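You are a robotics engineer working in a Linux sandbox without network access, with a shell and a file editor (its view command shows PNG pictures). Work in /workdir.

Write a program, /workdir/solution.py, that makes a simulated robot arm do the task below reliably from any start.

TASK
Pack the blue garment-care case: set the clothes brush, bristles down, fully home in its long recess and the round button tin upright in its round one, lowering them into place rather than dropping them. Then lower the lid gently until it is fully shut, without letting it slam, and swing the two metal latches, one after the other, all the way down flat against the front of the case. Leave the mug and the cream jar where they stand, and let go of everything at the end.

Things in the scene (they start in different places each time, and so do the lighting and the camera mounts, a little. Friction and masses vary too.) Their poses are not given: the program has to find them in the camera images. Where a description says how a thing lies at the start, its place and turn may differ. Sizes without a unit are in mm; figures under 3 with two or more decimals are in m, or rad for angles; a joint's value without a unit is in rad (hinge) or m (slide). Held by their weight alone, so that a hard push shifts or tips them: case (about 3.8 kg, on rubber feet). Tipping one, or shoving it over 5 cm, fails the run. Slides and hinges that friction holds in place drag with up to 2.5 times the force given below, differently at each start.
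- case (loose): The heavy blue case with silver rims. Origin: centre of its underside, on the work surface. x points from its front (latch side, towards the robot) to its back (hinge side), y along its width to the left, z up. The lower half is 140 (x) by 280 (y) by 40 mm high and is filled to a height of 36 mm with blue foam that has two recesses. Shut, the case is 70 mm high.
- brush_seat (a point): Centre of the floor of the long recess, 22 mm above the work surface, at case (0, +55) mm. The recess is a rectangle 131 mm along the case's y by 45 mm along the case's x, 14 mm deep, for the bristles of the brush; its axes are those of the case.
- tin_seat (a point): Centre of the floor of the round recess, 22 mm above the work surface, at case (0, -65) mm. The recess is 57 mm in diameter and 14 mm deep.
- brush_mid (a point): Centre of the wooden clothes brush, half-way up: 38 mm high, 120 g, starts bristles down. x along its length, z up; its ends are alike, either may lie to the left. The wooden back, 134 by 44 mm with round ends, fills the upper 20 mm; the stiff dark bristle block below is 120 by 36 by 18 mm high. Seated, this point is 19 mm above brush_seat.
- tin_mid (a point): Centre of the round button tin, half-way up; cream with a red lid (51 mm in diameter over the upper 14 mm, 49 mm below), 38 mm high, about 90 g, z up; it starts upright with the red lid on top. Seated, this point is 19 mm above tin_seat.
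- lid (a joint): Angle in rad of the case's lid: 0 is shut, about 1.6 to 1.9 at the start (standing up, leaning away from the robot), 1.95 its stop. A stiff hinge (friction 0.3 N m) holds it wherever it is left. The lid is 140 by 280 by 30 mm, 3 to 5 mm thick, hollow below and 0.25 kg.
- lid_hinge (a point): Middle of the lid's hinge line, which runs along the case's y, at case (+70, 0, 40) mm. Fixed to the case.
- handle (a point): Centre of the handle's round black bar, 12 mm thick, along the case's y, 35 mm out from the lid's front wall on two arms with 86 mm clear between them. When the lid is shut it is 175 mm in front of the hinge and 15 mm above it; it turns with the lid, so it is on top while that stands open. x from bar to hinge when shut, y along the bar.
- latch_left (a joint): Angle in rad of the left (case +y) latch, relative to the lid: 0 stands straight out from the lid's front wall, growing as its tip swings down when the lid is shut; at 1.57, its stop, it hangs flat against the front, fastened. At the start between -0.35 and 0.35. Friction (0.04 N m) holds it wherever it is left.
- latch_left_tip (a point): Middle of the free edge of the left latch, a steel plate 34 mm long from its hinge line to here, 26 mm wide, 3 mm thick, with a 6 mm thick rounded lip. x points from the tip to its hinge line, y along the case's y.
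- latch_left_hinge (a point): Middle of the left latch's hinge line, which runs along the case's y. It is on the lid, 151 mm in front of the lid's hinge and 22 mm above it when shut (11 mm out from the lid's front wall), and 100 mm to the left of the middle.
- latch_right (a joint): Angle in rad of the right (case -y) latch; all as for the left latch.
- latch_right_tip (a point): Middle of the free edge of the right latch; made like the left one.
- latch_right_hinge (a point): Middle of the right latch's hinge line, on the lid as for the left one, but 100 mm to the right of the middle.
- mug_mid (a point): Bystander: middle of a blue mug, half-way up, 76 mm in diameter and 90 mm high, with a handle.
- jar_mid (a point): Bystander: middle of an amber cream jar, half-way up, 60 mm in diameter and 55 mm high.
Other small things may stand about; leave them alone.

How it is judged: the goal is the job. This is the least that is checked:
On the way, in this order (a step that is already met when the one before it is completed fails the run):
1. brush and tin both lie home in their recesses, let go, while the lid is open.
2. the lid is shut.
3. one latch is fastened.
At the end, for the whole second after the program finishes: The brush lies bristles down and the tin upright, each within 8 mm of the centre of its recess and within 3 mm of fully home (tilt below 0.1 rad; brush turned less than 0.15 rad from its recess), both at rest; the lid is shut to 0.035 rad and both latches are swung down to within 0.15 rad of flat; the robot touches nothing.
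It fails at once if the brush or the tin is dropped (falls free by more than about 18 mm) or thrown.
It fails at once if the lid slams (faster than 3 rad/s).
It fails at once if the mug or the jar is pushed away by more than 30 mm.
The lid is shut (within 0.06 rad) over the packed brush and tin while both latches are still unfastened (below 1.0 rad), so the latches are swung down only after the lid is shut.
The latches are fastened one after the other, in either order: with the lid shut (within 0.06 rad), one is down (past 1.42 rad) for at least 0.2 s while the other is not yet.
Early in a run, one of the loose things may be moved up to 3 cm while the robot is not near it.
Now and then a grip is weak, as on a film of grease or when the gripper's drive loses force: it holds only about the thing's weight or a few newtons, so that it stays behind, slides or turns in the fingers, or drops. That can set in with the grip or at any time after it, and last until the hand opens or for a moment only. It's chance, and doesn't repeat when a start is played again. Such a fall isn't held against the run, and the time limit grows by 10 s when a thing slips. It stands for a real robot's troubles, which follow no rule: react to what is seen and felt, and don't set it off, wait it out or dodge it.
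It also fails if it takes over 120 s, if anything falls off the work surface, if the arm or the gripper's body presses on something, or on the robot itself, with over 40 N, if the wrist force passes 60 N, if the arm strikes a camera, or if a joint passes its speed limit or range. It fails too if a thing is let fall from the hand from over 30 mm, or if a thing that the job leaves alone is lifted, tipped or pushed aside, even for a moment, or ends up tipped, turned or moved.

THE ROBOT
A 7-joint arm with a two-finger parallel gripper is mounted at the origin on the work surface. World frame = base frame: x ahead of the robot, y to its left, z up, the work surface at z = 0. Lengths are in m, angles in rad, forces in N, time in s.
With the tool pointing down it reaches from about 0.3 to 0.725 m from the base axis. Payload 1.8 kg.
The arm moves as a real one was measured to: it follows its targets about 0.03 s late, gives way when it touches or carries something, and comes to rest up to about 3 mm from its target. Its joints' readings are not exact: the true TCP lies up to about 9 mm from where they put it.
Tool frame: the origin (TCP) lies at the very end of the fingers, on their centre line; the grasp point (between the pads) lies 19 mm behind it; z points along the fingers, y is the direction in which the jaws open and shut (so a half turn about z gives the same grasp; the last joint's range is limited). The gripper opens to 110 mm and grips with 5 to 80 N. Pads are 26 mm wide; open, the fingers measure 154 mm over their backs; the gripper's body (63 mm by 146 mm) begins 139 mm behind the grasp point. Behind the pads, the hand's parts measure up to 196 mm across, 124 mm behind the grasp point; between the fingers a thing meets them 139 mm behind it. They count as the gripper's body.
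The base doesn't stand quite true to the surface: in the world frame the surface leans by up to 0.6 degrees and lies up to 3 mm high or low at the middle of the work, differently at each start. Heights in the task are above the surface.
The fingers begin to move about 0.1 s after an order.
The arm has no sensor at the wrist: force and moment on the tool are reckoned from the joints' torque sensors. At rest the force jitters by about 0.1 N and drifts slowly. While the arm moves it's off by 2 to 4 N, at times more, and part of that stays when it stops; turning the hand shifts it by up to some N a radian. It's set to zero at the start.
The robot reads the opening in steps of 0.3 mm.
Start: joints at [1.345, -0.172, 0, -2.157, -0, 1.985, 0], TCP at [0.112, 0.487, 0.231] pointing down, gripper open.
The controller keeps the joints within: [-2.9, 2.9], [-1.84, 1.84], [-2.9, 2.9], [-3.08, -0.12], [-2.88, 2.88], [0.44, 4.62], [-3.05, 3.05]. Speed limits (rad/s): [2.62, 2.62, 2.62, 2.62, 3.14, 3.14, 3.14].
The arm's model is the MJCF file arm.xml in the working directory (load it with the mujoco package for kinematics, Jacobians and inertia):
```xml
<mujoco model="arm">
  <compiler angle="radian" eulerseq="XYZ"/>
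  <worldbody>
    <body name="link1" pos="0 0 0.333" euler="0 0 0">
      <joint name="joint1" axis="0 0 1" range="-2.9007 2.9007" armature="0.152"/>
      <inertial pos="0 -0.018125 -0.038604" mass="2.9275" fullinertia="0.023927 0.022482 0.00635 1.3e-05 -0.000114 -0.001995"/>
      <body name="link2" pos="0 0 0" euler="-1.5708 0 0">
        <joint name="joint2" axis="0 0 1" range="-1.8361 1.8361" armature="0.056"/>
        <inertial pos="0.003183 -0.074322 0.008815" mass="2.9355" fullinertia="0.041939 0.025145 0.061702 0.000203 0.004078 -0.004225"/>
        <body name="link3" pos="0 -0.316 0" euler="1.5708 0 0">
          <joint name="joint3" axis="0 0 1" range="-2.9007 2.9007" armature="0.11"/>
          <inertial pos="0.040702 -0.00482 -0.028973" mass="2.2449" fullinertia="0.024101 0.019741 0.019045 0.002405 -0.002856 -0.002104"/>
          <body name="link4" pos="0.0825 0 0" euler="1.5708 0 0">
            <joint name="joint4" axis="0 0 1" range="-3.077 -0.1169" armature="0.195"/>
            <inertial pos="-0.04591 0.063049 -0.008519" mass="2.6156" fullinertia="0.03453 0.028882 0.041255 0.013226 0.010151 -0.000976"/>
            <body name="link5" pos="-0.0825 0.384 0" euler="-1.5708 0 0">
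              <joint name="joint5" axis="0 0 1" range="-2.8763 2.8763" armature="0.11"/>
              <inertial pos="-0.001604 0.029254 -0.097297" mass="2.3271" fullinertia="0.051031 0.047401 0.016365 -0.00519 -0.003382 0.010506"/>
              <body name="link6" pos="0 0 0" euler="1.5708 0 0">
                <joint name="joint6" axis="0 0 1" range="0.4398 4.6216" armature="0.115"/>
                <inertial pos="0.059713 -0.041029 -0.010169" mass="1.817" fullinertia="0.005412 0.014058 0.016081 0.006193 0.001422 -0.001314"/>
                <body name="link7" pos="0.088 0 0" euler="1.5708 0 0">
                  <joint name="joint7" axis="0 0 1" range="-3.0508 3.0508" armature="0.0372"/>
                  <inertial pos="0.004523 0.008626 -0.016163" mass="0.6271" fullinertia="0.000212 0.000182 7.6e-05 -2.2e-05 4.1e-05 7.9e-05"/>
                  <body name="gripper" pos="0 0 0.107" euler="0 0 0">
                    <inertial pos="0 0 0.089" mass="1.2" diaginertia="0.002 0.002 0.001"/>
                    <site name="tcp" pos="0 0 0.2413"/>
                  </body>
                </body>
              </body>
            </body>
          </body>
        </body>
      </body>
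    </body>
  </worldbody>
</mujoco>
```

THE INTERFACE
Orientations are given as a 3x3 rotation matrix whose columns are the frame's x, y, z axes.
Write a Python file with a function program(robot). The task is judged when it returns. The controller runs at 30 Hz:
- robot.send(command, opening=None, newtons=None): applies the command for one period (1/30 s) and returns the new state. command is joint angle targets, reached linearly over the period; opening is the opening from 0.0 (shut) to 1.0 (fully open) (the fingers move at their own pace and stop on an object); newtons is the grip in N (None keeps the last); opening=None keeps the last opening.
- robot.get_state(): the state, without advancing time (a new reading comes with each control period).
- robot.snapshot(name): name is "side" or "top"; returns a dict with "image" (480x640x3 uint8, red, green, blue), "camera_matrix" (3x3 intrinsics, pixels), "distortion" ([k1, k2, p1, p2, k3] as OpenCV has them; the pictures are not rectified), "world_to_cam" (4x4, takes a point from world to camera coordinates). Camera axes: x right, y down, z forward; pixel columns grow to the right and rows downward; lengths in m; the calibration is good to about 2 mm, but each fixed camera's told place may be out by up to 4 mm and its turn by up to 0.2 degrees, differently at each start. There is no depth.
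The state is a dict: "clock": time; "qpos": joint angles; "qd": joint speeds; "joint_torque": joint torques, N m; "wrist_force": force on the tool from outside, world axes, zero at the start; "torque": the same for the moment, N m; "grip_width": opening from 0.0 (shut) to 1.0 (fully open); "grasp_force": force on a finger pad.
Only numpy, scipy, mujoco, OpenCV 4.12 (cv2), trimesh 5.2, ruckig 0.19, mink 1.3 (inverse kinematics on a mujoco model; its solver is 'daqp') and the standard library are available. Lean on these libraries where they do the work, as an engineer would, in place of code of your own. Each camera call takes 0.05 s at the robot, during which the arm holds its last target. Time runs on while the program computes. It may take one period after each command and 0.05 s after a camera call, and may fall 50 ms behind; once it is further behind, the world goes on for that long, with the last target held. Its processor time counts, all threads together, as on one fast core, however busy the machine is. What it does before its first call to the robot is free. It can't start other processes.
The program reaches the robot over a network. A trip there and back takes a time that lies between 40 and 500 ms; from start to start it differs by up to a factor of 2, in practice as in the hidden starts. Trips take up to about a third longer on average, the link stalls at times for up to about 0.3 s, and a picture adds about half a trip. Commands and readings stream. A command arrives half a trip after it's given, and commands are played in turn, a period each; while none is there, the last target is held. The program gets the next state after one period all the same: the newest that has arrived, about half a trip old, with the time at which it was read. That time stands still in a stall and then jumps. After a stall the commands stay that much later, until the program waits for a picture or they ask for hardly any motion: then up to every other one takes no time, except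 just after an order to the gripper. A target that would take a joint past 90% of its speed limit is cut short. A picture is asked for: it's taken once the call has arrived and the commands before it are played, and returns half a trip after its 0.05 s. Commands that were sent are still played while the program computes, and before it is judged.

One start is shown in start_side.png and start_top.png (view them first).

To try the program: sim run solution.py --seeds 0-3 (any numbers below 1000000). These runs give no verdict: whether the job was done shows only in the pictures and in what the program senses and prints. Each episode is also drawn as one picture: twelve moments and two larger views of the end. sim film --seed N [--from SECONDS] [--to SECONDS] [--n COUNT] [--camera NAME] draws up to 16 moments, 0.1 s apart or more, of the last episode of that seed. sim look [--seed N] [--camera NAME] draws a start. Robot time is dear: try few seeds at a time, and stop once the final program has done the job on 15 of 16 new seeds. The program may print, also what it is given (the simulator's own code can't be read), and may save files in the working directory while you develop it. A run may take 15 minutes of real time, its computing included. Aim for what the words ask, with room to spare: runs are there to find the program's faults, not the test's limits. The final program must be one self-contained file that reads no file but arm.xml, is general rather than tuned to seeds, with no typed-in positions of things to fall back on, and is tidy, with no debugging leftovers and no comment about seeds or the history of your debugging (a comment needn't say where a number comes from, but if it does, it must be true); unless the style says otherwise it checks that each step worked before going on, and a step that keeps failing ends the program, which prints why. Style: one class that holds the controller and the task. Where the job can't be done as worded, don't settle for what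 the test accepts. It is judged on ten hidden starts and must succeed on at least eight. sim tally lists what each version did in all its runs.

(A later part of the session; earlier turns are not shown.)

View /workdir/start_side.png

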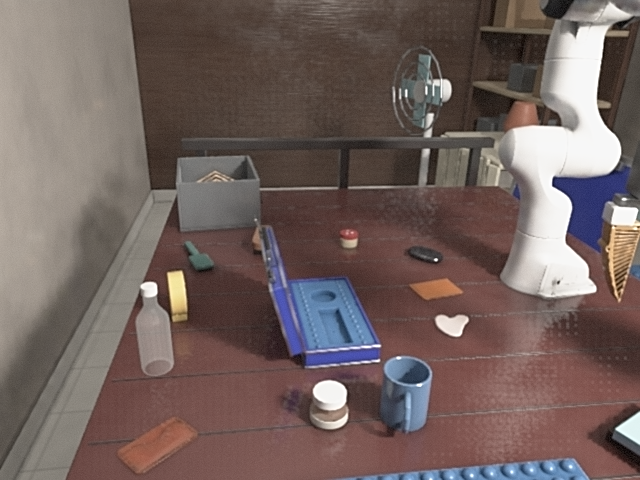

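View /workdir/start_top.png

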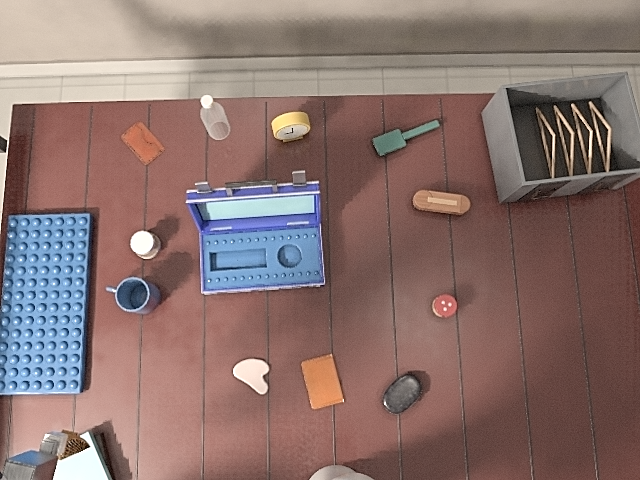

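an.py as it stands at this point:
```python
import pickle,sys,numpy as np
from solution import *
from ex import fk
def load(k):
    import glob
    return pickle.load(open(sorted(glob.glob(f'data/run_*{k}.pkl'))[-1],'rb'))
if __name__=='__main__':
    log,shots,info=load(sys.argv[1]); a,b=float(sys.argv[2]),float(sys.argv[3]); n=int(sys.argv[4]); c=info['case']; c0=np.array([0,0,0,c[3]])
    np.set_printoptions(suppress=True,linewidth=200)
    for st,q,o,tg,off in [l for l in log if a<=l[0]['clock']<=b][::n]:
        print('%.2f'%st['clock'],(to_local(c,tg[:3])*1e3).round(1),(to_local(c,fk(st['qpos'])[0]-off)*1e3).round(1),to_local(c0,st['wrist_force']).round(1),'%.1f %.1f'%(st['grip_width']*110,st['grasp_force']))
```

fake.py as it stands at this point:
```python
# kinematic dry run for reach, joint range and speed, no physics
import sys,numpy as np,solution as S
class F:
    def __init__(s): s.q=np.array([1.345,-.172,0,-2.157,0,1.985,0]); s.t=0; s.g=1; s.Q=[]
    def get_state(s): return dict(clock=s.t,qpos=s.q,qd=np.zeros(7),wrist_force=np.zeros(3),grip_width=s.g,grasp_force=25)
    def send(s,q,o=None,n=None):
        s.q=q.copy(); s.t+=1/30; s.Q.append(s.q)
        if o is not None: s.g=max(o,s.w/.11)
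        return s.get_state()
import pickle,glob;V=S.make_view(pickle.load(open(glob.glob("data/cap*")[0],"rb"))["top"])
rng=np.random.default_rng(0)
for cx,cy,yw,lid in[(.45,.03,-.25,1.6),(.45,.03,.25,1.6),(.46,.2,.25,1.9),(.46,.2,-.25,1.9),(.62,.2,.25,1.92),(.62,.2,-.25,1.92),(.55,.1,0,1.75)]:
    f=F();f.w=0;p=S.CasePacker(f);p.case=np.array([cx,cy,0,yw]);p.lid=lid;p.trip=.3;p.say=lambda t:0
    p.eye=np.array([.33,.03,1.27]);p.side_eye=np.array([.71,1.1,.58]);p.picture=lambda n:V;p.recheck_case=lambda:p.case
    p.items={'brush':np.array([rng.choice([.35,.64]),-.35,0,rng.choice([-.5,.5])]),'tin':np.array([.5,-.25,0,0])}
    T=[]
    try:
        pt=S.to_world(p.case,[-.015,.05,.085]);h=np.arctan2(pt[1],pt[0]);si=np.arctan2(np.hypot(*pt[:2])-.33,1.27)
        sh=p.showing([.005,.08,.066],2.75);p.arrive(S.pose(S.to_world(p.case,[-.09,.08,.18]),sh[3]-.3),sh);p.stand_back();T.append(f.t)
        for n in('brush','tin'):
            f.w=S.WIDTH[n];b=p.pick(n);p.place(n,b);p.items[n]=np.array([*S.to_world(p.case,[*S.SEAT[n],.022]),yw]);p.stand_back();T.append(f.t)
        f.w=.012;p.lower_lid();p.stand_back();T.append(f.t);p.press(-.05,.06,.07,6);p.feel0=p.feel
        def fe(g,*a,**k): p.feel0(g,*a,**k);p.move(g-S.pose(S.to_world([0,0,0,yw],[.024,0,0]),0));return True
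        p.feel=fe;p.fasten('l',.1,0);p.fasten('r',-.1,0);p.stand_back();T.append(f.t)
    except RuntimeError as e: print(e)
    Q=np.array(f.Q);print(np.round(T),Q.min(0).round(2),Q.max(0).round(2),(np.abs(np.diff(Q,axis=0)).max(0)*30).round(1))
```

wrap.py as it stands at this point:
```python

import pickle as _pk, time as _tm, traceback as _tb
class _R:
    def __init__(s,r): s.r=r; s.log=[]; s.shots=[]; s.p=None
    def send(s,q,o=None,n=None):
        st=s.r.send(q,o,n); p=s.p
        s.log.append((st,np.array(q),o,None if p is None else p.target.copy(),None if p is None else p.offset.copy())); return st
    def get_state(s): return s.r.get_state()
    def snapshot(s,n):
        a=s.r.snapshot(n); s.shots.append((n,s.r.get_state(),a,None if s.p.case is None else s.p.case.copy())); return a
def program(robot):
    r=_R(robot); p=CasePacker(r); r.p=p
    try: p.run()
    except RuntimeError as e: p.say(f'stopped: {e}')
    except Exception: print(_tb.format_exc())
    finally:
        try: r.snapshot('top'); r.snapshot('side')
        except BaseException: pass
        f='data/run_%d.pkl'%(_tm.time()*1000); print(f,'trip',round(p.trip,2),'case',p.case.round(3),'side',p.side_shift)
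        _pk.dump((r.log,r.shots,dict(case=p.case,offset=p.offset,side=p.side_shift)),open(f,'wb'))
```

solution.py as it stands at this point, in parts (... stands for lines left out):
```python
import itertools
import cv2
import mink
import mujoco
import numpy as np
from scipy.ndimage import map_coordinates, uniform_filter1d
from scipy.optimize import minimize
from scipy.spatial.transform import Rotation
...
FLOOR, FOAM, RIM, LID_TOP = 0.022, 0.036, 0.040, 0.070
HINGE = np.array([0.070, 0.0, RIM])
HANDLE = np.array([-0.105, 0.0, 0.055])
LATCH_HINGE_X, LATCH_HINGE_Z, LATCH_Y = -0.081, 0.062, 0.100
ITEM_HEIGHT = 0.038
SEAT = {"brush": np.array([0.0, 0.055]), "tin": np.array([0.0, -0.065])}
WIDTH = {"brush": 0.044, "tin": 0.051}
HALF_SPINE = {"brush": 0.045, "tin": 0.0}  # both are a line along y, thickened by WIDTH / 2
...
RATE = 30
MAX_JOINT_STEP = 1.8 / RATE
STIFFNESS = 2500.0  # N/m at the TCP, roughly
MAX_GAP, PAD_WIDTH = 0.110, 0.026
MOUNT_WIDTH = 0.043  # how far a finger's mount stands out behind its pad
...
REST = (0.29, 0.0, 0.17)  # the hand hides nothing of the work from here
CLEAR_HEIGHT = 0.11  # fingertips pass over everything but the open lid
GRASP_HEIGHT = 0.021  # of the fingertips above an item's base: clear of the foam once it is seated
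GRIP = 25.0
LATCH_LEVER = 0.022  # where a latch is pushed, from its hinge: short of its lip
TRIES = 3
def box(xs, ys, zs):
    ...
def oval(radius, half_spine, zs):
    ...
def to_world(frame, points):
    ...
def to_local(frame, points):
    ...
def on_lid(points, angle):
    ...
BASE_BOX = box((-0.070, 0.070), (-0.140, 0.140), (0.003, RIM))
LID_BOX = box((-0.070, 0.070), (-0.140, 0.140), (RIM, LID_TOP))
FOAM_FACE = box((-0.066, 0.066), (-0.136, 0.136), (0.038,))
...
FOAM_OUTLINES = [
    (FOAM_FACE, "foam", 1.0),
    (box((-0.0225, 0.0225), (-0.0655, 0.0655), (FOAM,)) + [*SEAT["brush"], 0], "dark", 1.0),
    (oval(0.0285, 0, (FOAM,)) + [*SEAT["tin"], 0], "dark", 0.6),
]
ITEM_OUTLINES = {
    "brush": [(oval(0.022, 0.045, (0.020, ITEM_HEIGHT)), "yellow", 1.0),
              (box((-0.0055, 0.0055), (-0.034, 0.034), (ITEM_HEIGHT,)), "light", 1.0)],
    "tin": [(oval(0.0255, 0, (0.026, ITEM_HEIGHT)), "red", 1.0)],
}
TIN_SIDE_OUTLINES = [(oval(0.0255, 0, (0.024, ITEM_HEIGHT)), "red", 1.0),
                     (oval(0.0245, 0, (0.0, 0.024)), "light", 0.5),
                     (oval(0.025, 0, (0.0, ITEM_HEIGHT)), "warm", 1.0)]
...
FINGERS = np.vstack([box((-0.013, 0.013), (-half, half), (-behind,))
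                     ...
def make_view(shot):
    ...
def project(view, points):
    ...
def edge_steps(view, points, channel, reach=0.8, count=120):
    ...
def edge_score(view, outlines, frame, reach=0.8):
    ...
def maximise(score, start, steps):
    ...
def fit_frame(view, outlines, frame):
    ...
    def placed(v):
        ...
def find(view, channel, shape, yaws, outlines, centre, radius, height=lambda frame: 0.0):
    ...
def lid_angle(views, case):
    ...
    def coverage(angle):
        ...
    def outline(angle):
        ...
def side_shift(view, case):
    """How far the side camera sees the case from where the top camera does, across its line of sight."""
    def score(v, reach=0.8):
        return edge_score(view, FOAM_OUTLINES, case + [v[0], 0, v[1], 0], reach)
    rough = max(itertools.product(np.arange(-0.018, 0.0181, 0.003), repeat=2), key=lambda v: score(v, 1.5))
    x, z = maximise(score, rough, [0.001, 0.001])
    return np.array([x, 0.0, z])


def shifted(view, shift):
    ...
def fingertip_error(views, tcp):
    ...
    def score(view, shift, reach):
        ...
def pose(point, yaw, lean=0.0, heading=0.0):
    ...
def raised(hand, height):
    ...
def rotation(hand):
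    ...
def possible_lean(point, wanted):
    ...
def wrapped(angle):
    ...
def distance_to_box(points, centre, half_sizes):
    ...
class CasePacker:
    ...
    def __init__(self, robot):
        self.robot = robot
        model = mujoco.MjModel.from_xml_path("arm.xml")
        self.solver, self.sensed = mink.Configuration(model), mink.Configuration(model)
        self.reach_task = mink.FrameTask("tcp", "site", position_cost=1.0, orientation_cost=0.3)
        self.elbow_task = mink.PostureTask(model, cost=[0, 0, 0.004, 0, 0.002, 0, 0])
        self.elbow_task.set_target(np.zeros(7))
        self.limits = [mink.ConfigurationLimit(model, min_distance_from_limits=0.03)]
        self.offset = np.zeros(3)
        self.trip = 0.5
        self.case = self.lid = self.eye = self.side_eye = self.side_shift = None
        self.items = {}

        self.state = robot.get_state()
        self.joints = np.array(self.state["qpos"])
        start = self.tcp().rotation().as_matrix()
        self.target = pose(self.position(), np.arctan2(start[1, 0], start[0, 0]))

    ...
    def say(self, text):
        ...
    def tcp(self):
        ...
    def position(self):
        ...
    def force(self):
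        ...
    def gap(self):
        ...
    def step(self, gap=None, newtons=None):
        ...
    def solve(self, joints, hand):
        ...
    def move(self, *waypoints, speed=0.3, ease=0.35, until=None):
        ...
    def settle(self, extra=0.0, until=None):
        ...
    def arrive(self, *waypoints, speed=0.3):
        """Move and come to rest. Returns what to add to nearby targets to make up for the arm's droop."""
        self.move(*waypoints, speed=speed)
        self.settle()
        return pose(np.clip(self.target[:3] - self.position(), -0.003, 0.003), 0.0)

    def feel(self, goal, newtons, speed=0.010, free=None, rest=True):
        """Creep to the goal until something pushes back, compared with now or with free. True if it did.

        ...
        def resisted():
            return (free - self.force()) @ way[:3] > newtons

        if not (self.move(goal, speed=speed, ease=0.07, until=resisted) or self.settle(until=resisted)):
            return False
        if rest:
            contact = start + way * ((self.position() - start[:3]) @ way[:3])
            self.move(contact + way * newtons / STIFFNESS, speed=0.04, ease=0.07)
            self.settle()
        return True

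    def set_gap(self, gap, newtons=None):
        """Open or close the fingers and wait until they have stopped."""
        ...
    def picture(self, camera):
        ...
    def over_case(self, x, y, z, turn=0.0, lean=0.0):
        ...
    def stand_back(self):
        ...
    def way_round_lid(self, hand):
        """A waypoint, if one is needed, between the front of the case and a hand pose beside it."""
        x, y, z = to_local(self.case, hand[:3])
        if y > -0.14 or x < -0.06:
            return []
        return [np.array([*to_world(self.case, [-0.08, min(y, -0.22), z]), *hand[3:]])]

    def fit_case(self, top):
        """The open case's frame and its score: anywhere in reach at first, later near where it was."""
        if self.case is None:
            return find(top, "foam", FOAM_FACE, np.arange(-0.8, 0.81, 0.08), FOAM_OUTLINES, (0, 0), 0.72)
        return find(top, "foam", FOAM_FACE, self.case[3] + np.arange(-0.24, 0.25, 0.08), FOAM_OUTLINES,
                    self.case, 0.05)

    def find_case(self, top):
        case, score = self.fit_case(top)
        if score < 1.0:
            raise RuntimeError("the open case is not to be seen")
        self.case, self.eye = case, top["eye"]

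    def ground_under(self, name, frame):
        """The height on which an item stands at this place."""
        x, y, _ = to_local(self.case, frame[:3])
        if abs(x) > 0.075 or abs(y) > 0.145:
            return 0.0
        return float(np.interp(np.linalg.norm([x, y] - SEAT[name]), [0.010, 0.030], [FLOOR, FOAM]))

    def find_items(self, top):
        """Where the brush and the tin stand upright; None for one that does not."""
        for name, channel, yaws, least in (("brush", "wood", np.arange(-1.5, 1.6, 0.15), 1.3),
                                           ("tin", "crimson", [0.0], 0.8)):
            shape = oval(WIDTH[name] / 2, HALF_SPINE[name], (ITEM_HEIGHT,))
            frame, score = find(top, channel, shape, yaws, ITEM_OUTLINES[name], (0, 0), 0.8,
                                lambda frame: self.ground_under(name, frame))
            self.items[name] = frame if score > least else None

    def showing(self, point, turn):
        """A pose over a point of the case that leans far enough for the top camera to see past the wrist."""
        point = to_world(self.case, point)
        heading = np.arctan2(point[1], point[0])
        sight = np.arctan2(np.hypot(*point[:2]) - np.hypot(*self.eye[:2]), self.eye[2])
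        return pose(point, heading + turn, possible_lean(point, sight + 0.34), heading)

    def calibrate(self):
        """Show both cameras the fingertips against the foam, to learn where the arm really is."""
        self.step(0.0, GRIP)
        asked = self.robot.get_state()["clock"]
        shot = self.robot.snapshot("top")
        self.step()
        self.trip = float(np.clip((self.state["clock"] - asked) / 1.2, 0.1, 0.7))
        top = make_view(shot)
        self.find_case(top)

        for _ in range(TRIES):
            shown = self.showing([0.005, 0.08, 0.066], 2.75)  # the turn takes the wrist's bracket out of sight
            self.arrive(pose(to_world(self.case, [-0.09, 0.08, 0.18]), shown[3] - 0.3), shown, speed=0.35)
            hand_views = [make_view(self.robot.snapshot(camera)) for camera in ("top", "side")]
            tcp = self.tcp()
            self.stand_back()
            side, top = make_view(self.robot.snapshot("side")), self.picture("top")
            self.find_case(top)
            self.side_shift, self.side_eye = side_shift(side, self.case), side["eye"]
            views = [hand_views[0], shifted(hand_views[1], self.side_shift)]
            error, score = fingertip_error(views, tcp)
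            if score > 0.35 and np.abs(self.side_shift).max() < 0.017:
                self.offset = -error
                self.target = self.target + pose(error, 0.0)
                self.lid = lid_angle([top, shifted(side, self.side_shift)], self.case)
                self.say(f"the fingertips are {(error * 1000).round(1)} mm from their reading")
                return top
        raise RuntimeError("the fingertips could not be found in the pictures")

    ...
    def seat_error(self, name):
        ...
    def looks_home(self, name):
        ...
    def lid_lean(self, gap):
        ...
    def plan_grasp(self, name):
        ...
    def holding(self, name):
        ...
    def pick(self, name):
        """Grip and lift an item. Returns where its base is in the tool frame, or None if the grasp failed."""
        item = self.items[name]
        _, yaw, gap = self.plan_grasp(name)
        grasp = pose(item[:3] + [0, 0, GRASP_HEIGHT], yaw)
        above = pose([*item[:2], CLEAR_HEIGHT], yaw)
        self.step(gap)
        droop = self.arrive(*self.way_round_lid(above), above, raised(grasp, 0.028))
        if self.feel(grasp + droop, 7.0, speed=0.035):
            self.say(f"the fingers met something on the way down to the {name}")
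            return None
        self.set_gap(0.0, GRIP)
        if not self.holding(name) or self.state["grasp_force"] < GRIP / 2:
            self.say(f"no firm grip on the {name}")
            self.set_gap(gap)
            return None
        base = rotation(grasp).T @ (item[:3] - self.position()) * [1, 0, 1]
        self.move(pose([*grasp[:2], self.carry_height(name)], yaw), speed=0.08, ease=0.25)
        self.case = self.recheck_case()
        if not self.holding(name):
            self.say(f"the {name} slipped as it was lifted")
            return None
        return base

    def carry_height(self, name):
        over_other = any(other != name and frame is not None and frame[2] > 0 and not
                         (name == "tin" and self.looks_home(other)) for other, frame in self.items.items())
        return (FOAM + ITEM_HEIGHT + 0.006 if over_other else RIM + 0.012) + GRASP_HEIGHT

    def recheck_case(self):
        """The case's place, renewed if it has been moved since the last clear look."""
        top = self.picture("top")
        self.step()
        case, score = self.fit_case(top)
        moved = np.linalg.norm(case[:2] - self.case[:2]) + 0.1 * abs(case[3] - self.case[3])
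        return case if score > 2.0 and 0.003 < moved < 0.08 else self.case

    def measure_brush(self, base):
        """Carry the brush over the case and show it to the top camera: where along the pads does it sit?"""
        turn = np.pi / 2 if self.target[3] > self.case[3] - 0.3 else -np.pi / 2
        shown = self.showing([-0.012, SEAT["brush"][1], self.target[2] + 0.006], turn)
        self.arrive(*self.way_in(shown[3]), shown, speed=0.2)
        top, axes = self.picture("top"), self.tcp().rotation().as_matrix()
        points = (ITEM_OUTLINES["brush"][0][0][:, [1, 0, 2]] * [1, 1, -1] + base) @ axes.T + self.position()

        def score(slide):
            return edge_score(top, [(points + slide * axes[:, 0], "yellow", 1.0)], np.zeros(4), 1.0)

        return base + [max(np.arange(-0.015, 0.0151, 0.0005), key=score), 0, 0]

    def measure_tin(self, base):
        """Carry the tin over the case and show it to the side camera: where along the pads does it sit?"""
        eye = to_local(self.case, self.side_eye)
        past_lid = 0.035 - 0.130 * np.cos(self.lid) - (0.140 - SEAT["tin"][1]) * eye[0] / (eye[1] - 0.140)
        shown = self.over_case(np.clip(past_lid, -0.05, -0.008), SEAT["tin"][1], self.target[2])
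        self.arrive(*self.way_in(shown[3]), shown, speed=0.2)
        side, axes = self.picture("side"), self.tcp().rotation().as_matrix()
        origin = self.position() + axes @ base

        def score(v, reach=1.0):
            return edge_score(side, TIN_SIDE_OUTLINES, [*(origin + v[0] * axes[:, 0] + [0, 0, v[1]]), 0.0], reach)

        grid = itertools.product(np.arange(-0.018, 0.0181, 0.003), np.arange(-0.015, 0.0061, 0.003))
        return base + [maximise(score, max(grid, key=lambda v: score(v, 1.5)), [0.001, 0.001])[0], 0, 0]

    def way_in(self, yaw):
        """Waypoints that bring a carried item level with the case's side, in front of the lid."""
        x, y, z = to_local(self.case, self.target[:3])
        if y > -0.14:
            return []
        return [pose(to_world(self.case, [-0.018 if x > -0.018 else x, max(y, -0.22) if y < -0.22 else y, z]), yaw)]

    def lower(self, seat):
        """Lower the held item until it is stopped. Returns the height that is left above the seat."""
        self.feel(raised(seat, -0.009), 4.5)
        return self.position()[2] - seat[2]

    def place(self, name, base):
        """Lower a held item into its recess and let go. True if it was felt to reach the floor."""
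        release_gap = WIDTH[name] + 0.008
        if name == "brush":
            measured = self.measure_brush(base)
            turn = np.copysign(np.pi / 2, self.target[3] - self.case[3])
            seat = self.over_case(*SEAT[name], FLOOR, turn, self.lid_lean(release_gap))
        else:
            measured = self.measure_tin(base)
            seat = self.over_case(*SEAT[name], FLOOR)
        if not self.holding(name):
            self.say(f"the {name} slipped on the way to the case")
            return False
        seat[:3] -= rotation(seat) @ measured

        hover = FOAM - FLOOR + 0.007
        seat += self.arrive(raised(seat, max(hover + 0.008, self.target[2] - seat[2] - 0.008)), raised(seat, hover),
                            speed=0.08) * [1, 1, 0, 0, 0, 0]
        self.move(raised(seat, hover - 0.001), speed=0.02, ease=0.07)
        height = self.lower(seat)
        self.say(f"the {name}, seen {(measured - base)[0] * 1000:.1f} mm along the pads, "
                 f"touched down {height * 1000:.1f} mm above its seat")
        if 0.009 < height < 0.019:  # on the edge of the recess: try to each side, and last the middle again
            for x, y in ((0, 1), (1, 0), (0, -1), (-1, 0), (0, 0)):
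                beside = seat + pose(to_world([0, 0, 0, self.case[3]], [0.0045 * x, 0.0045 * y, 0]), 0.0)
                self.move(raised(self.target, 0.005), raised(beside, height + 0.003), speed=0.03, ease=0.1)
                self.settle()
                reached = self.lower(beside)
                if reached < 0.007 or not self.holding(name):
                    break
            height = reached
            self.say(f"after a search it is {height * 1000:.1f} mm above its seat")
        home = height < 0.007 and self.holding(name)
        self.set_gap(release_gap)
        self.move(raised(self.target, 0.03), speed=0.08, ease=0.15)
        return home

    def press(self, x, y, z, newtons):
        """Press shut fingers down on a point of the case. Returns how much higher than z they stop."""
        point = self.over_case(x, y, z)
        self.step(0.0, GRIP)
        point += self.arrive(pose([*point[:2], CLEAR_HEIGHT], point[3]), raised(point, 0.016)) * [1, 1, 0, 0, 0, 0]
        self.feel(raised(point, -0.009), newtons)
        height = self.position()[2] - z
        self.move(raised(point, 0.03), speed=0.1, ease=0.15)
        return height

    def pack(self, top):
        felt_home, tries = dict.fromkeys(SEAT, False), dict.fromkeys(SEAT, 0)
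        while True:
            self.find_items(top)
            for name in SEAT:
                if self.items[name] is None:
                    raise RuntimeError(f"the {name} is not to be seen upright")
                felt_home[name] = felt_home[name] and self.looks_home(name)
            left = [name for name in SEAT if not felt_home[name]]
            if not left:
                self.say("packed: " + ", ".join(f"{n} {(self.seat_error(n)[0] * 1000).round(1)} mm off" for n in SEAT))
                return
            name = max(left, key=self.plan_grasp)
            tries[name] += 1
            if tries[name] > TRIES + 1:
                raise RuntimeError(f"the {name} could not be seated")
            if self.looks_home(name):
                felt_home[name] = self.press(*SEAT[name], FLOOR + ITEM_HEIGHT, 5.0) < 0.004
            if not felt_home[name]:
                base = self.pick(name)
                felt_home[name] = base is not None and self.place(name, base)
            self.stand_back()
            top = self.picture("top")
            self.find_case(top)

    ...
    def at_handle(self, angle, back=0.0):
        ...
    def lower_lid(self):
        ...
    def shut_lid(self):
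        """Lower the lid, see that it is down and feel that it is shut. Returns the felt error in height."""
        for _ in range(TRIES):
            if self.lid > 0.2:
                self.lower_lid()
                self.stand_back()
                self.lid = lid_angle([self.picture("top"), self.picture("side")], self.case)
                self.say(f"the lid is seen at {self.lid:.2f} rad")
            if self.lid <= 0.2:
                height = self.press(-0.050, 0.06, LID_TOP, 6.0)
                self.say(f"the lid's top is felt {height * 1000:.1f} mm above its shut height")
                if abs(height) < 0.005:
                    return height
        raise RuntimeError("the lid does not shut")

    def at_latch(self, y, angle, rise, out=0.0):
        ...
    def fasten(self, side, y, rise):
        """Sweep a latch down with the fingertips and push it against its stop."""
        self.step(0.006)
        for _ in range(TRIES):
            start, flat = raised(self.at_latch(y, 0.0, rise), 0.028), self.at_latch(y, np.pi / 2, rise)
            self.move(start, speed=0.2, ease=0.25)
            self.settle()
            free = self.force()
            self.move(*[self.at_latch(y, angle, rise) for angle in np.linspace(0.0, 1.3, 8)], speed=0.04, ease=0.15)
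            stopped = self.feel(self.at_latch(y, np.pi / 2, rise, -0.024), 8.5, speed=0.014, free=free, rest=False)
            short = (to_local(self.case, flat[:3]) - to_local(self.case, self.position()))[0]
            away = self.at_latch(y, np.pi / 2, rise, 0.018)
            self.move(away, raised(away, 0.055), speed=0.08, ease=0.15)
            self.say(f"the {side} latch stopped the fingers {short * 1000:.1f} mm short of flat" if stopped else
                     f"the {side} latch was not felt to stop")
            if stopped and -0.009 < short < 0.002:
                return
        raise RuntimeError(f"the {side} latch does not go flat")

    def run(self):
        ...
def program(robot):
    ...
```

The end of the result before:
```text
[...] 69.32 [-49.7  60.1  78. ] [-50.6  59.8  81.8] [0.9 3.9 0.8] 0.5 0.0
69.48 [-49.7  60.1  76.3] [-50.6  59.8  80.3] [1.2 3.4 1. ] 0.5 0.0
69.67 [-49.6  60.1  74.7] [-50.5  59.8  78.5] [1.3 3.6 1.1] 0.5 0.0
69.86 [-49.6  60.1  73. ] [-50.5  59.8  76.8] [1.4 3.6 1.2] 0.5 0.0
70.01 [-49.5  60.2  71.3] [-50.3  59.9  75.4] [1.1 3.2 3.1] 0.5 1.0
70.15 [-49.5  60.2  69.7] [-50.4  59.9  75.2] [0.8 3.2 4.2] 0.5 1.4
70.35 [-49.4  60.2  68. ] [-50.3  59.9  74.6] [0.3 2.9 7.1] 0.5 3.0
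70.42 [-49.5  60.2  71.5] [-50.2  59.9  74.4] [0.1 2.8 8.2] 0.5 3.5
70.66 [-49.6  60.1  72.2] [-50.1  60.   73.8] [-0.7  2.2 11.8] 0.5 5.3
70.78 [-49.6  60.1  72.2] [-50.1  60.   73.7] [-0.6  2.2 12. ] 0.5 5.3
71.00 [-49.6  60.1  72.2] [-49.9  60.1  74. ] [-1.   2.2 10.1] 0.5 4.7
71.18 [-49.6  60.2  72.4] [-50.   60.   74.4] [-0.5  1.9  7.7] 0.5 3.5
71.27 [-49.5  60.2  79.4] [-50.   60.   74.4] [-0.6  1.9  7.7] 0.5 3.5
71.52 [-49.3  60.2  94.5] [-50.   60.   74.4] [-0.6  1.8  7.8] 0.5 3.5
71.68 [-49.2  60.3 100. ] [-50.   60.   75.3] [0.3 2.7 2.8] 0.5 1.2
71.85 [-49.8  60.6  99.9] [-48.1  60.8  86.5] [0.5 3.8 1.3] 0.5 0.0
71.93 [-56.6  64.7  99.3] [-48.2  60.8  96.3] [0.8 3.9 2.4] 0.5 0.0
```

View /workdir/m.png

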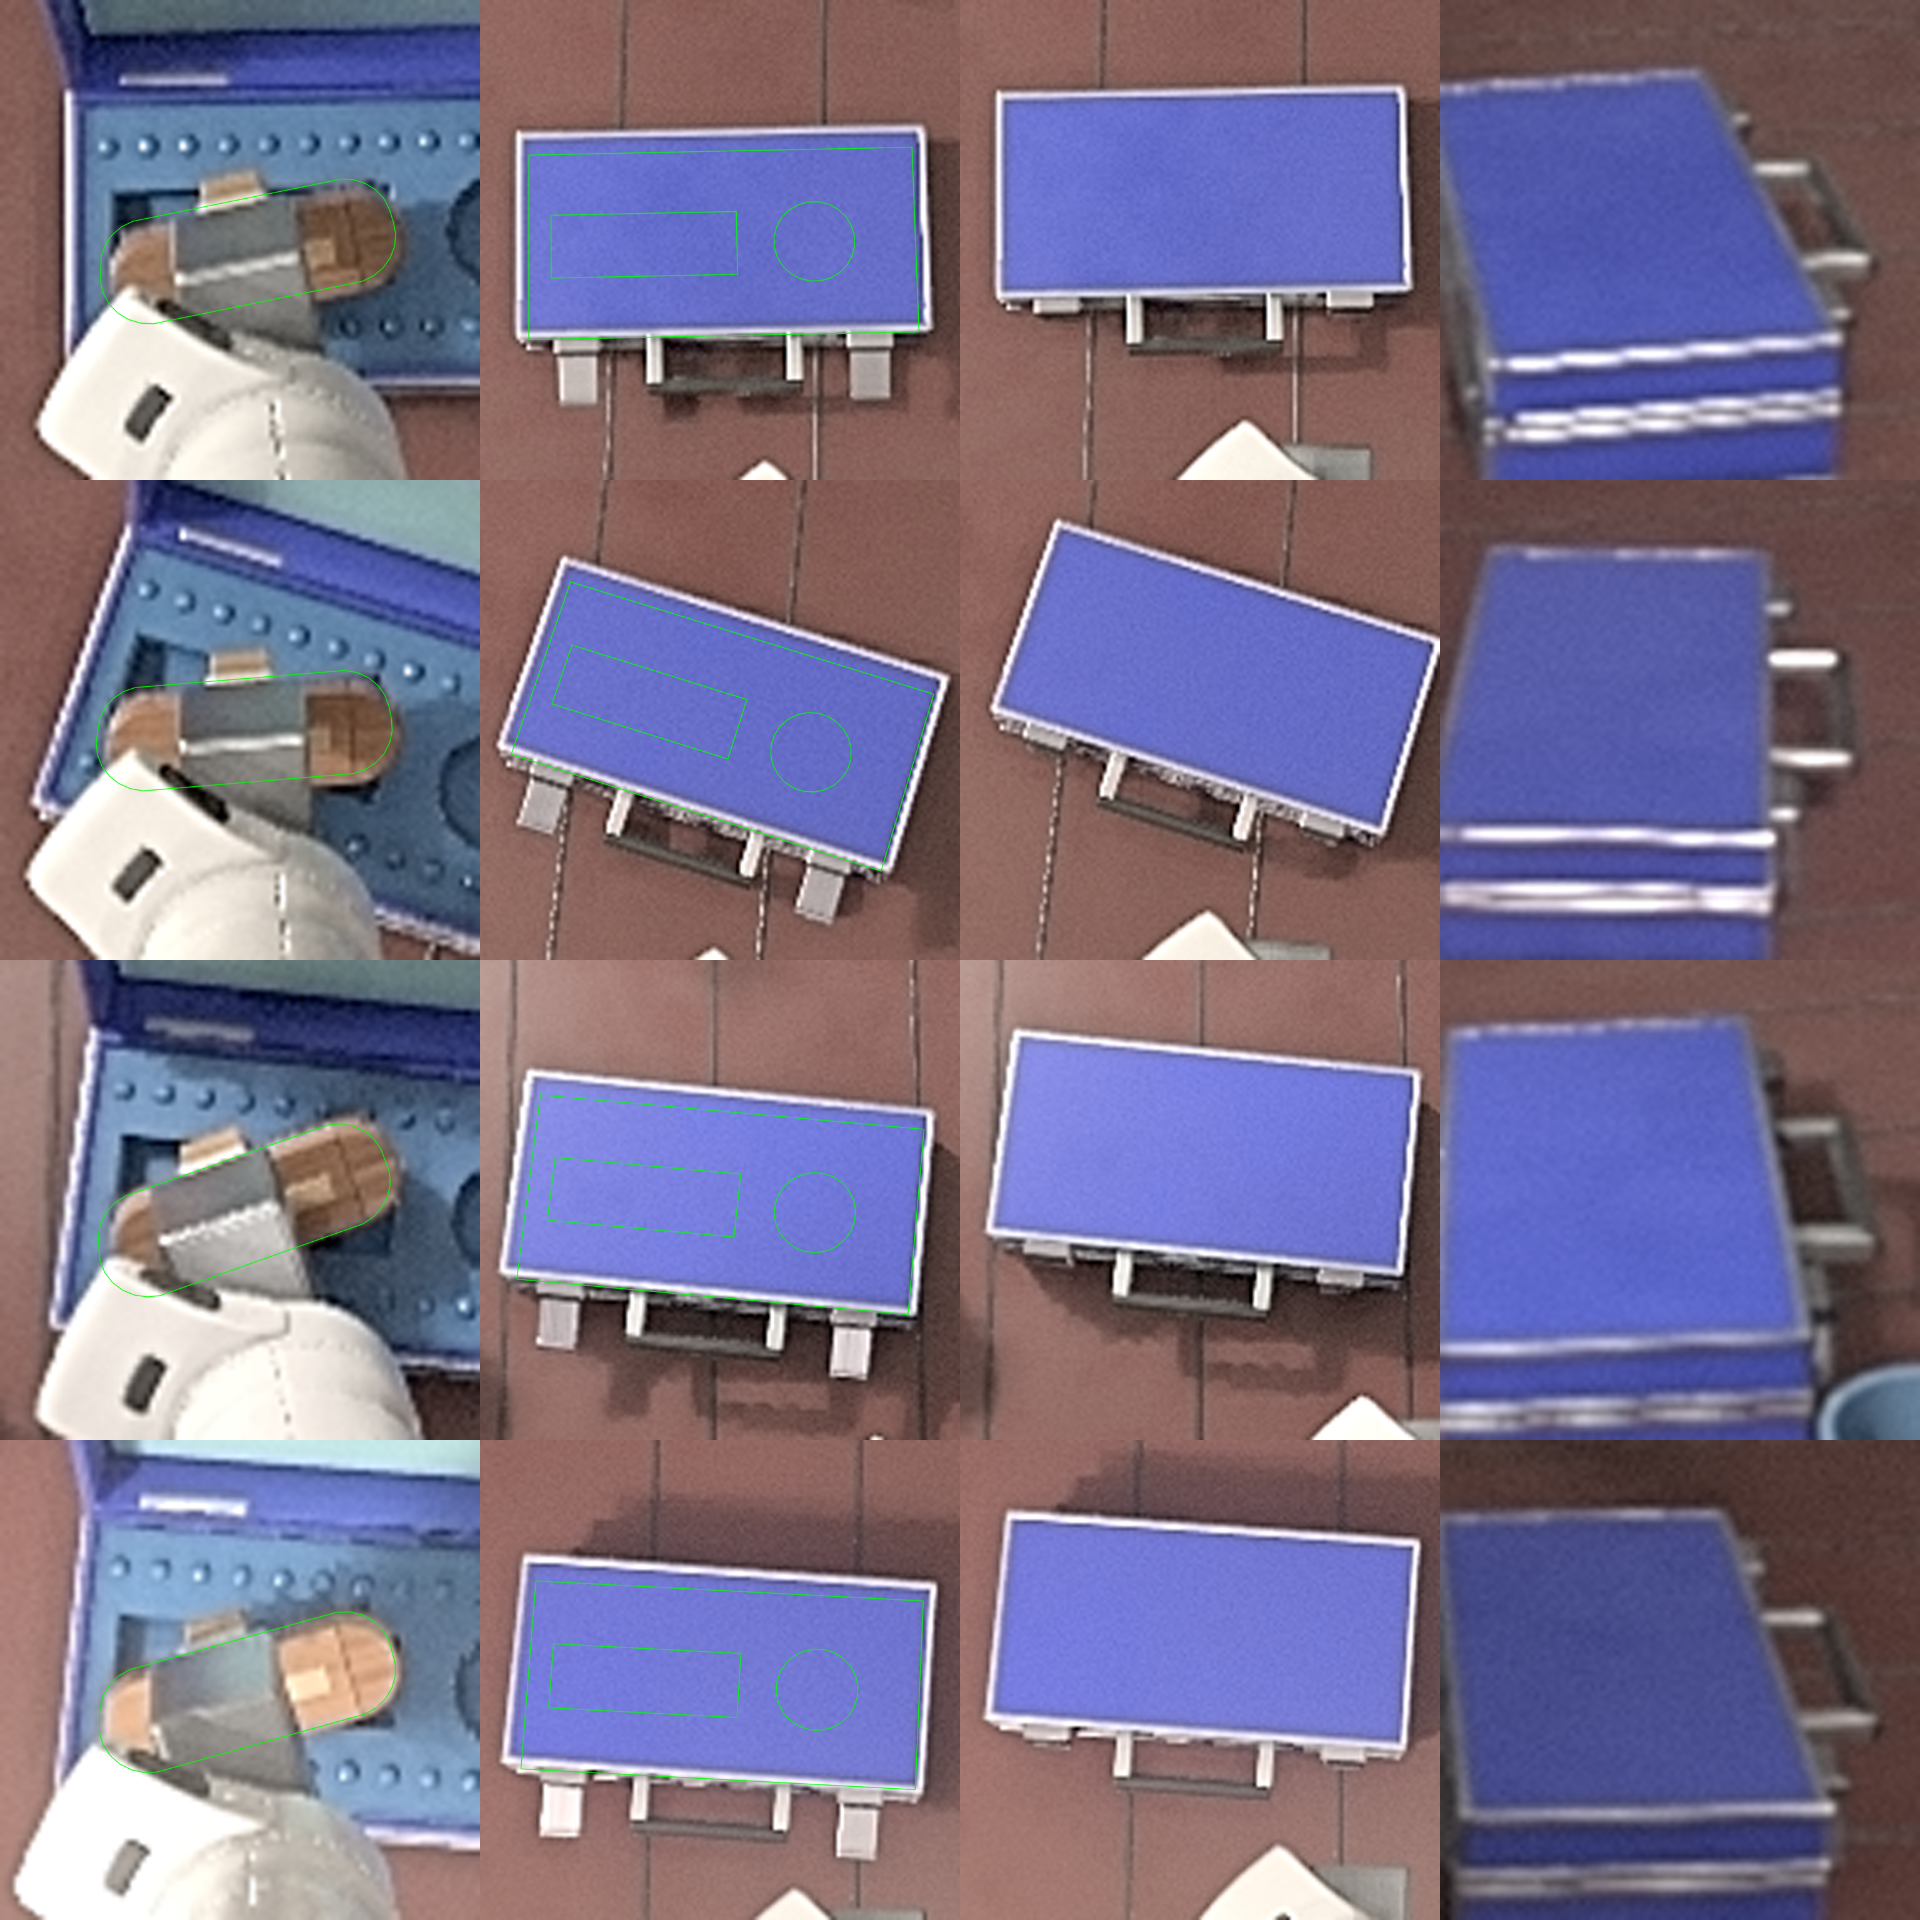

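```bash
cd /workdir; python - <<'E'
s=open('solution.py').read()
def rep(a,b):
    global s
    assert s.count(a)==1,a
    s=s.replace(a,b)
def between(a,b,new):
    global s
    i=s.index(a); j=s.index(b,i); s=s[:i]+new+s[j:]
rep('''    return np.array([x, 0.0, z])
''','''    # The recesses' walls shade off too softly to give the height; the rim around the foam does.
    rim = [(FOAM_FACE * [1, 1, 0] + [0, 0, RIM], "foam", 1.0)]
    z = max(z + np.arange(-0.004, 0.0071, 0.0005), key=lambda z: edge_score(view, rim, case + [x, 0, z, 0]))
    return np.array([x, 0.0, z])
''')
between('    def fit_case(','    def ground_under','''    def find_case(self, top):
        """Locate the open, empty case: anywhere in reach at first, later near where it was."""
        centre, radius = ((0, 0), 0.72) if self.case is None else (self.case, 0.05)
        self.case, score = find(top, "foam", FOAM_FACE, np.arange(-0.8, 0.81, 0.08), FOAM_OUTLINES, centre, radius)
        if score < 1.8:
            raise RuntimeError("the open case is not to be seen")
        self.foam, self.top_eye = fit_frame(top, FOAM_OUTLINES[:1], self.case), top["eye"]

    def follow_case(self, top):
        """If the case has moved, follow it by the foam's border, which shows whatever lies in the recesses."""
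        yaws = self.foam[3] + np.arange(-0.24, 0.25, 0.08)
        foam, score = find(top, "foam", FOAM_FACE, yaws, FOAM_OUTLINES[:1], self.foam, 0.05)
        change = foam - self.foam
        if score > 0.7 and np.linalg.norm(change * [1, 1, 0, 0.1]) > 0.002:
            self.say(f"the case has moved by {np.linalg.norm(change[:2]) * 1000:.0f} mm")
            self.case, self.foam = self.case + change, foam

''')
between('    def recheck_case','    def measure_brush','')
rep('self.case = self.lid = self.eye = self.side_eye','self.case = self.foam = self.lid = self.top_eye = self.side_eye')
s=s.replace('self.eye[','self.top_eye[')
rep('''            top = self.picture("top")
            self.find_case(top)

    # ----''','''            top = self.picture("top")
            self.follow_case(top)

    # ----''')
between('    def showing(','    def calibrate','''    def showing(self, point, turn, slant):
        """A pose over a point of the case that leans by slant beyond the top camera's line of sight."""
        point = to_world(self.case, point)
        heading = np.arctan2(point[1], point[0])
        sight = np.arctan2(np.hypot(*point[:2]) - np.hypot(*self.top_eye[:2]), self.top_eye[2])
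        return pose(point, heading + turn, possible_lean(point, sight + slant), heading)

''')
rep('0.066], 2.75)','0.066], 2.75, 0.34)')
between('        self.move(pose([*grasp[:2], self.carry_height','    def carry_height','''        self.move(pose([*grasp[:2], self.carry_height(name)], yaw), speed=0.08, ease=0.25)
        self.follow_case(self.picture("top"))
        self.step()
        if not self.holding(name):
            self.say(f"the {name} slipped as it was lifted")
            return None
        if self.state["grasp_force"] < GRIP / 2:
            self.say(f"the grip on the {name} has weakened: setting it down")
            self.feel(raised(grasp, -0.002), 4.5, speed=0.025)
            self.set_gap(gap)
            return None
        return base

''')
rep('RIM + 0.012) + GRASP','RIM + 0.016) + GRASP')
rep('''self.target[2] + 0.006], turn)
        self.arrive(*self.way_in(shown[3]), shown, speed=0.2)
''','''self.target[2]], turn, 0.24)
        if not self.carry(name, *self.way_in(shown[3]), shown, speed=0.2):
            return None
'''.replace('name','"brush"'))
rep('''        self.arrive(*self.way_in(shown[3]), shown, speed=0.2)
''','''        if not self.carry("tin", *self.way_in(shown[3]), shown, speed=0.2):
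            return None
''')
rep('''    def measure_brush''','''    def carry(self, name, *waypoints, speed):
        """Move a held item and come to rest. False, and cut short, if it is lost or runs into something."""
        free = self.force()

        def trouble():
            return not self.holding(name) or np.linalg.norm(self.force() - free) > 12.0

        return not (self.move(*waypoints, speed=speed, until=trouble) or self.settle(until=trouble))

    def measure_brush''')
rep('''        self.settle()
        return pose(np.clip(self.target[:3] - self.position(), -0.003, 0.003), 0.0)
''','''        self.settle()

    def droop(self):
        """What to add to nearby targets to make up for the arm coming to rest a little off."""
        return pose(np.clip(self.target[:3] - self.position(), -0.003, 0.003), 0.0)
''')
rep('''"""Move and come to rest. Returns what to add to nearby targets to make up for the arm's droop."""
        ''','')
rep('''        droop = self.arrive(*self.way_round_lid(above), above, raised(grasp, 0.028))
        if self.feel(grasp + droop,''','''        self.arrive(*self.way_round_lid(above), above, raised(grasp, 0.030))
        if self.feel(grasp + self.droop(),''')
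rep('''        point += self.arrive(pose([*point[:2], CLEAR_HEIGHT], point[3]), raised(point, 0.016)) * [1, 1, 0, 0, 0, 0]
''','''        self.arrive(pose([*point[:2], CLEAR_HEIGHT], point[3]), raised(point, 0.018))
''')
rep('self.feel(raised(point, -0.009), newtons)','self.feel(raised(point, -0.009), newtons, speed=0.012)')
between('    def way_in(','    def press(','''    def way_in(self, yaw):
        """The waypoint, if one is needed, that brings a carried item to the case's side in front of the lid."""
        x, y, z = to_local(self.case, self.target[:3])
        if y > -0.14 or x < -0.06:
            return []
        return [pose(to_world(self.case, [min(x, -0.018), max(y, -0.22), z]), yaw)]

    def lower(self, seat):
        """Lower the held item until it is stopped. Returns the height that is left above the seat."""
        self.feel(raised(seat, -0.010), 4.5)
        return self.position()[2] - seat[2]

    def insert(self, name, seat):
        """Lower the held item into its recess, searching round if it lands on the edge. Returns the height left."""
        self.move(raised(seat, self.target[2] - seat[2] - 0.001), speed=0.02, ease=0.07)
        first = height = self.lower(seat)
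        self.say(f"the {name} touched down {height * 1000:.1f} mm above its seat")
        for x, y in ((0, 1), (1, 0), (0, -1), (-1, 0), (0, 0)):
            if not (HOME_BAND < height < FOAM - FLOOR + HOME_BAND and self.holding(name)):
                break
            beside = seat + pose(to_world([0, 0, 0, self.case[3]], [0.0045 * x, 0.0045 * y, 0]), 0.0)
            self.move(raised(self.target, 0.005), raised(beside, first + 0.003), speed=0.03, ease=0.1)
            self.settle()
            height = self.lower(beside)
            self.say(f"searching: {height * 1000:.1f} mm above its seat")
        return height

    def place(self, name, base):
        """Carry a held item to its recess, lower it and let go. True if it was felt to reach the floor."""
        release_gap, home = WIDTH[name] + 0.008, False
        base = self.measure_brush(base) if name == "brush" else self.measure_tin(base)
        if base is not None:
            turn = np.copysign(np.pi / 2, self.target[3] - self.case[3]) if name == "brush" else 0.0
            seat = self.over_case(*SEAT[name], FLOOR, turn, self.lid_lean(release_gap) if name == "brush" else 0.0)
            seat[:3] -= rotation(seat) @ base
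            hover = FOAM - FLOOR + 0.008
            over = raised(seat, max(hover + 0.008, self.target[2] - seat[2] - 0.004))
        if base is not None and self.carry(name, over, raised(seat, hover), speed=0.08):
            height = self.insert(name, seat + self.droop() * [1, 1, 0, 0, 0, 0])
            home = -0.006 < height < HOME_BAND and self.holding(name)
        else:
            self.say(f"the {name} slipped on the way to its recess")
            self.settle()
            if self.holding(name):
                self.feel(pose([*self.target[:2], GRASP_HEIGHT], 0.0) + self.target * [0, 0, 0, 1, 0, 0], 4.5, 0.02)
        self.set_gap(release_gap)
        self.move(raised(self.target, 0.03), speed=0.08, ease=0.15)
        return home

''')
rep('TRIES = 3\n','HOME_BAND = 0.007  # half a recess\'s depth: stopped lower than this above its seat, an item is in\nTRIES = 3\n')
rep('LID_TOP, 6.0)','LID_TOP, 7.0)')
rep('abs(height) < 0.005','-0.006 < height < 0.004')
rep('8.5, speed=0.014','9.5, speed=0.014')
rep('-0.009 < short < 0.002','-0.010 < short < 0.002')
open('solution.py','w').write(s)
E
sed -i 's/p.recheck_case=lambda:p.case/p.follow_case=lambda t:0/; s/p.eye=/p.top_eye=/; s/,2.75)/,2.75,.34)/; s/Q=np.array(f.Q);/Q=np.array(f.Q);print(Q[:,2].argmin()\/30,end=" ");/' fake.py; python fake.py
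cat > t9.py <<'E'
from an import *
np.set_printoptions(suppress=True,linewidth=200)
for k in sys.argv[1:]:
    log,shots,info=load(k); top=make_view(shots[4][2]); c,s=find(top,'foam',FOAM_FACE,np.arange(-.8,.81,.08),FOAM_OUTLINES,(0,0),.72); f=fit_frame(top,FOAM_OUTLINES[:1],c)
    print(k,(side_shift(make_view(shots[3][2]),c)-info['side'])*1e3)
    for i in range(4,11):
        if shots[i][0]=='top':
            g,s=find(make_view(shots[i][2]),'foam',FOAM_FACE,f[3]+np.arange(-.24,.25,.08),FOAM_OUTLINES[:1],f,.05); print('   ',i,((g-f)*[1e3,1e3,0,100]).round(1),round(s,2))
E
python t9.py 9205 9987 2581 4315
```

```text
78.53333333333333 [ 6. 25. 44. 57. 82.] [-0.62 -0.86 -0.56 -3.05 -0.63  1.87 -2.73] [ 1.34  0.74  0.09 -1.37  0.15  3.2   0.97] [1.2 1.  1.8 1.3 1.8 1.1 1.6]
68.6 [ 6. 25. 43. 56. 80.] [-0.64 -0.86 -0.56 -3.05 -0.65  1.87 -2.74] [ 1.34  0.74  0.08 -1.37  0.25  3.1   0.49] [1.1 1.  1.7 1.  1.8 1.2 1.7]
1.5666666666666667 [ 6. 25. 43. 57. 81.] [-0.79 -0.86 -0.1  -2.99 -0.24  1.9  -2.74] [ 1.34  0.27  0.12 -2.04  0.26  3.24  0.68] [0.7 0.9 0.3 0.8 0.4 1.1 1.6]
58.3 [ 6. 26. 44. 59. 84.] [-0.83 -0.86 -0.13 -2.99 -0.49  1.9  -2.74] [ 1.34  0.27  0.11 -2.06  0.13  3.26  1.32] [0.9 0.9 0.3 0.9 0.6 1.1 1.6]
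7.2 [ 6. 26. 44. 59. 83.] [-0.79 -0.85 -0.12 -2.85 -0.13  1.9  -2.86] [ 1.34  0.56  0.1  -1.34  0.34  3.3   0.38] [0.7 1.  0.3 1.  0.6 1.  1.6]
7.3 [ 6. 27. 45. 61. 86.] [-0.56 -0.85 -0.11 -2.85 -0.38  1.9  -2.72] [ 1.34  0.74  0.09 -1.37  0.11  3.3   1.04] [0.6 1.  0.2 1.3 0.5 1.  1.5]
1.3666666666666667 [ 6. 26. 44. 58. 83.] [-0.59 -0.86 -0.11 -2.85 -0.24  1.88 -2.75] [ 1.34  0.74  0.08 -1.37  0.14  3.28  0.66] [0.7 1.  0.2 1.1 0.6 1.  1.6]
9205 [-0.00905418  0.          3.98064137]
    4 [0. 0. 0. 0.] 0.7
    5 [ 0.2 -0.   0.   0.1] 0.65
    6 [ 0.4  0.2  0.  -0.7] 0.49
    7 [0.2 0.  0.  0.1] 0.69
    8 [0.3 0.  0.  0.1] 0.66
    10 [0.3 0.  0.  0. ] 0.69
9987 [0.01429367 0.         3.52828026]
    4 [-0.  0.  0.  0.] 0.72
    5 [ 0.   0.3  0.  -0.2] 0.67
    6 [-0.3  0.2  0.  -0.1] 0.51
    7 [0.1 0.1 0.  0. ] 0.72
    8 [ 0.2  0.3  0.  -0.1] 0.69
    10 [-0.1  0.2  0.  -0.3] 0.71
2581 [ 0.00943565  0.         -0.51381302]
    4 [-0. -0.  0. -0.] 0.58
    5 [-0.1  0.   0.  -0.3] 0.57
    6 [-0.1  0.7  0.  -0.2] 0.41
    7 [ 0.1  0.4  0.  -0.2] 0.57
    8 [0.1 0.9 0.  0.2] 0.52
    10 [-0.   0.4  0.  -0.1] 0.57
4315 [-0.00765276  0.          0.46835995]
    4 [ 0. -0.  0. -0.] 0.69
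    5 [ 0.2  0.2  0.  -0.2] 0.7
    6 [0.2 0.1 0.  0.4] 0.52
    7 [ 0.2 -0.   0.  -0.1] 0.67
    8 [-0.1  0.1  0.   0.1] 0.63
    10 [ 0.1  0.   0.  -0. ] 0.67
```

```bash
cd /workdir; sed -i 's/if score > 0.7 and np/if score > 0.3 and np/; s/- free) > 12.0/- free) > 15.0/' solution.py
cat > injA.py <<'E'
_ins=CasePacker.insert
def _i(s,name,seat):
    d=pose(to_world([0,0,0,s.case[3]],[.007,0,0] if name=='brush' else [.004,.005,0]),0.)
    return _ins(s,name,seat+d)
CasePacker.insert=_i
E
for v in B:brush:-0.20 C:brush:0.045 D:tin:-0.10; do IFS=: read n it y <<< $v; cat > inj$n.py <<E
_st=CasePacker.step; _d={'n':0}
def _s(s,gap=None,newtons=None):
    if _d['n']==0 and s.case is not None and s.items and s.holding('$it') and abs(s.gap()-WIDTH['$it']+.003)<.0025 and s.state['grasp_force']>20 and s.target[2]>.07 and to_local(s.case,s.position())[1]>$y:
        _d['n']=1; gap=WIDTH['$it']+.001; s.say('INJECT')
    elif 0<_d['n']<9:
        _d['n']+=1
        if _d['n']==9: gap=0.
    _st(s,gap,newtons)
CasePacker.step=_s
E
done
i=7; for n in A B C D; do cat solution.py inj$n.py wrap.py | sed 's/try: p.run()/try: p.pack(p.calibrate())/' > dbg$n.py; sim run dbg$n.py --seeds $i > o$n.txt 2>&1 & i=$((i+1)); done; wait; cat oA.txt oB.txt oC.txt oD.txt
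```

```text
seed 7: ran (70.58 s, 0.7 s of it while the program computed)
  peaks (forces smoothed over 0.04 s; joint_speed as a share of its limit): {'wrist_N': 10.79, 'joint_speed': 0.64}
  printed:
       7.7 s  the fingertips are [-1.1  0.9 -5.9] mm from their reading
      24.7 s  the brush touched down 17.1 mm above its seat
      27.3 s  searching: 17.2 mm above its seat
      30.0 s  searching: 17.3 mm above its seat
      32.6 s  searching: 17.1 mm above its seat
      36.8 s  searching: 3.1 mm above its seat
      55.0 s  the tin touched down 17.4 mm above its seat
      57.2 s  searching: 17.6 mm above its seat
      59.8 s  searching: 17.5 mm above its seat
      63.8 s  searching: 3.4 mm above its seat
      67.5 s  packed: brush [0.9 1.8] mm off, tin [3.8 0.7] mm off
    data/run_1799219386496.pkl trip 0.35 case [ 0.546  0.139  0.    -0.135] side [-0.00135143  0.         -0.00014162]
seed 7 drawn, picture: /workdir/pics/film_24_7.png
1 run
seed 8: ran (61.26 s, 0.84 s of it while the program computed)
  peaks (forces smoothed over 0.04 s; joint_speed as a share of its limit): {'wrist_N': 11.4, 'joint_speed': 0.57}
  printed:
       7.1 s  the fingertips are [-3.4 -2.1 -4.9] mm from their reading
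      16.3 s  INJECT
      17.0 s  the brush slipped on the way to its recess
      34.9 s  the brush touched down 0.3 mm above its seat
      55.0 s  the tin touched down -1.6 mm above its seat
      58.5 s  packed: brush [-1.8  0.4] mm off, tin [1.9 0.8] mm off
    data/run_1799219366699.pkl trip 0.32 case [0.547 0.161 0.    0.143] side [-0.00190752  0.          0.00272141]
seed 8 drawn, picture: /workdir/pics/film_25_8.png
1 run
seed 9: ran (52.37 s, 0.71 s of it while the program computed)
  peaks (forces smoothed over 0.04 s; joint_speed as a share of its limit): {'wrist_N': 12.67, 'joint_speed': 0.57}
  printed:
       8.0 s  the fingertips are [ 3.2  4.6 -2. ] mm from their reading
      18.7 s  INJECT
      25.2 s  the brush touched down 3.8 mm above its seat
      45.5 s  the tin touched down -1.8 mm above its seat
      49.2 s  packed: brush [-1.1  0.6] mm off, tin [ 1.4 -0. ] mm off
    data/run_1799219362219.pkl trip 0.4 case [0.524 0.09  0.    0.136] side [-0.00152406  0.         -0.00641629]
seed 9 drawn, picture: /workdir/pics/film_27_9.png
1 run
seed 10: ran (59.3 s, 0.88 s of it while the program computed)
  peaks (forces smoothed over 0.04 s; joint_speed as a share of its limit): {'wrist_N': 8.23, 'joint_speed': 0.58}
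  printed:
       6.7 s  the fingertips are [-1.7  5.7 -4.1] mm from their reading
      12.8 s  no firm grip on the brush
      31.5 s  the brush touched down 0.9 mm above its seat
      43.1 s  INJECT
      44.1 s  the tin slipped on the way to its recess
      56.8 s  packed: brush [-0.7  0.5] mm off, tin [2.6 0.3] mm off
    data/run_1799219353615.pkl trip 0.25 case [ 0.573  0.04   0.    -0.179] side [-0.00229036  0.         -0.00329735]
seed 10 drawn, picture: /workdir/pics/film_26_10.png
1 run
```

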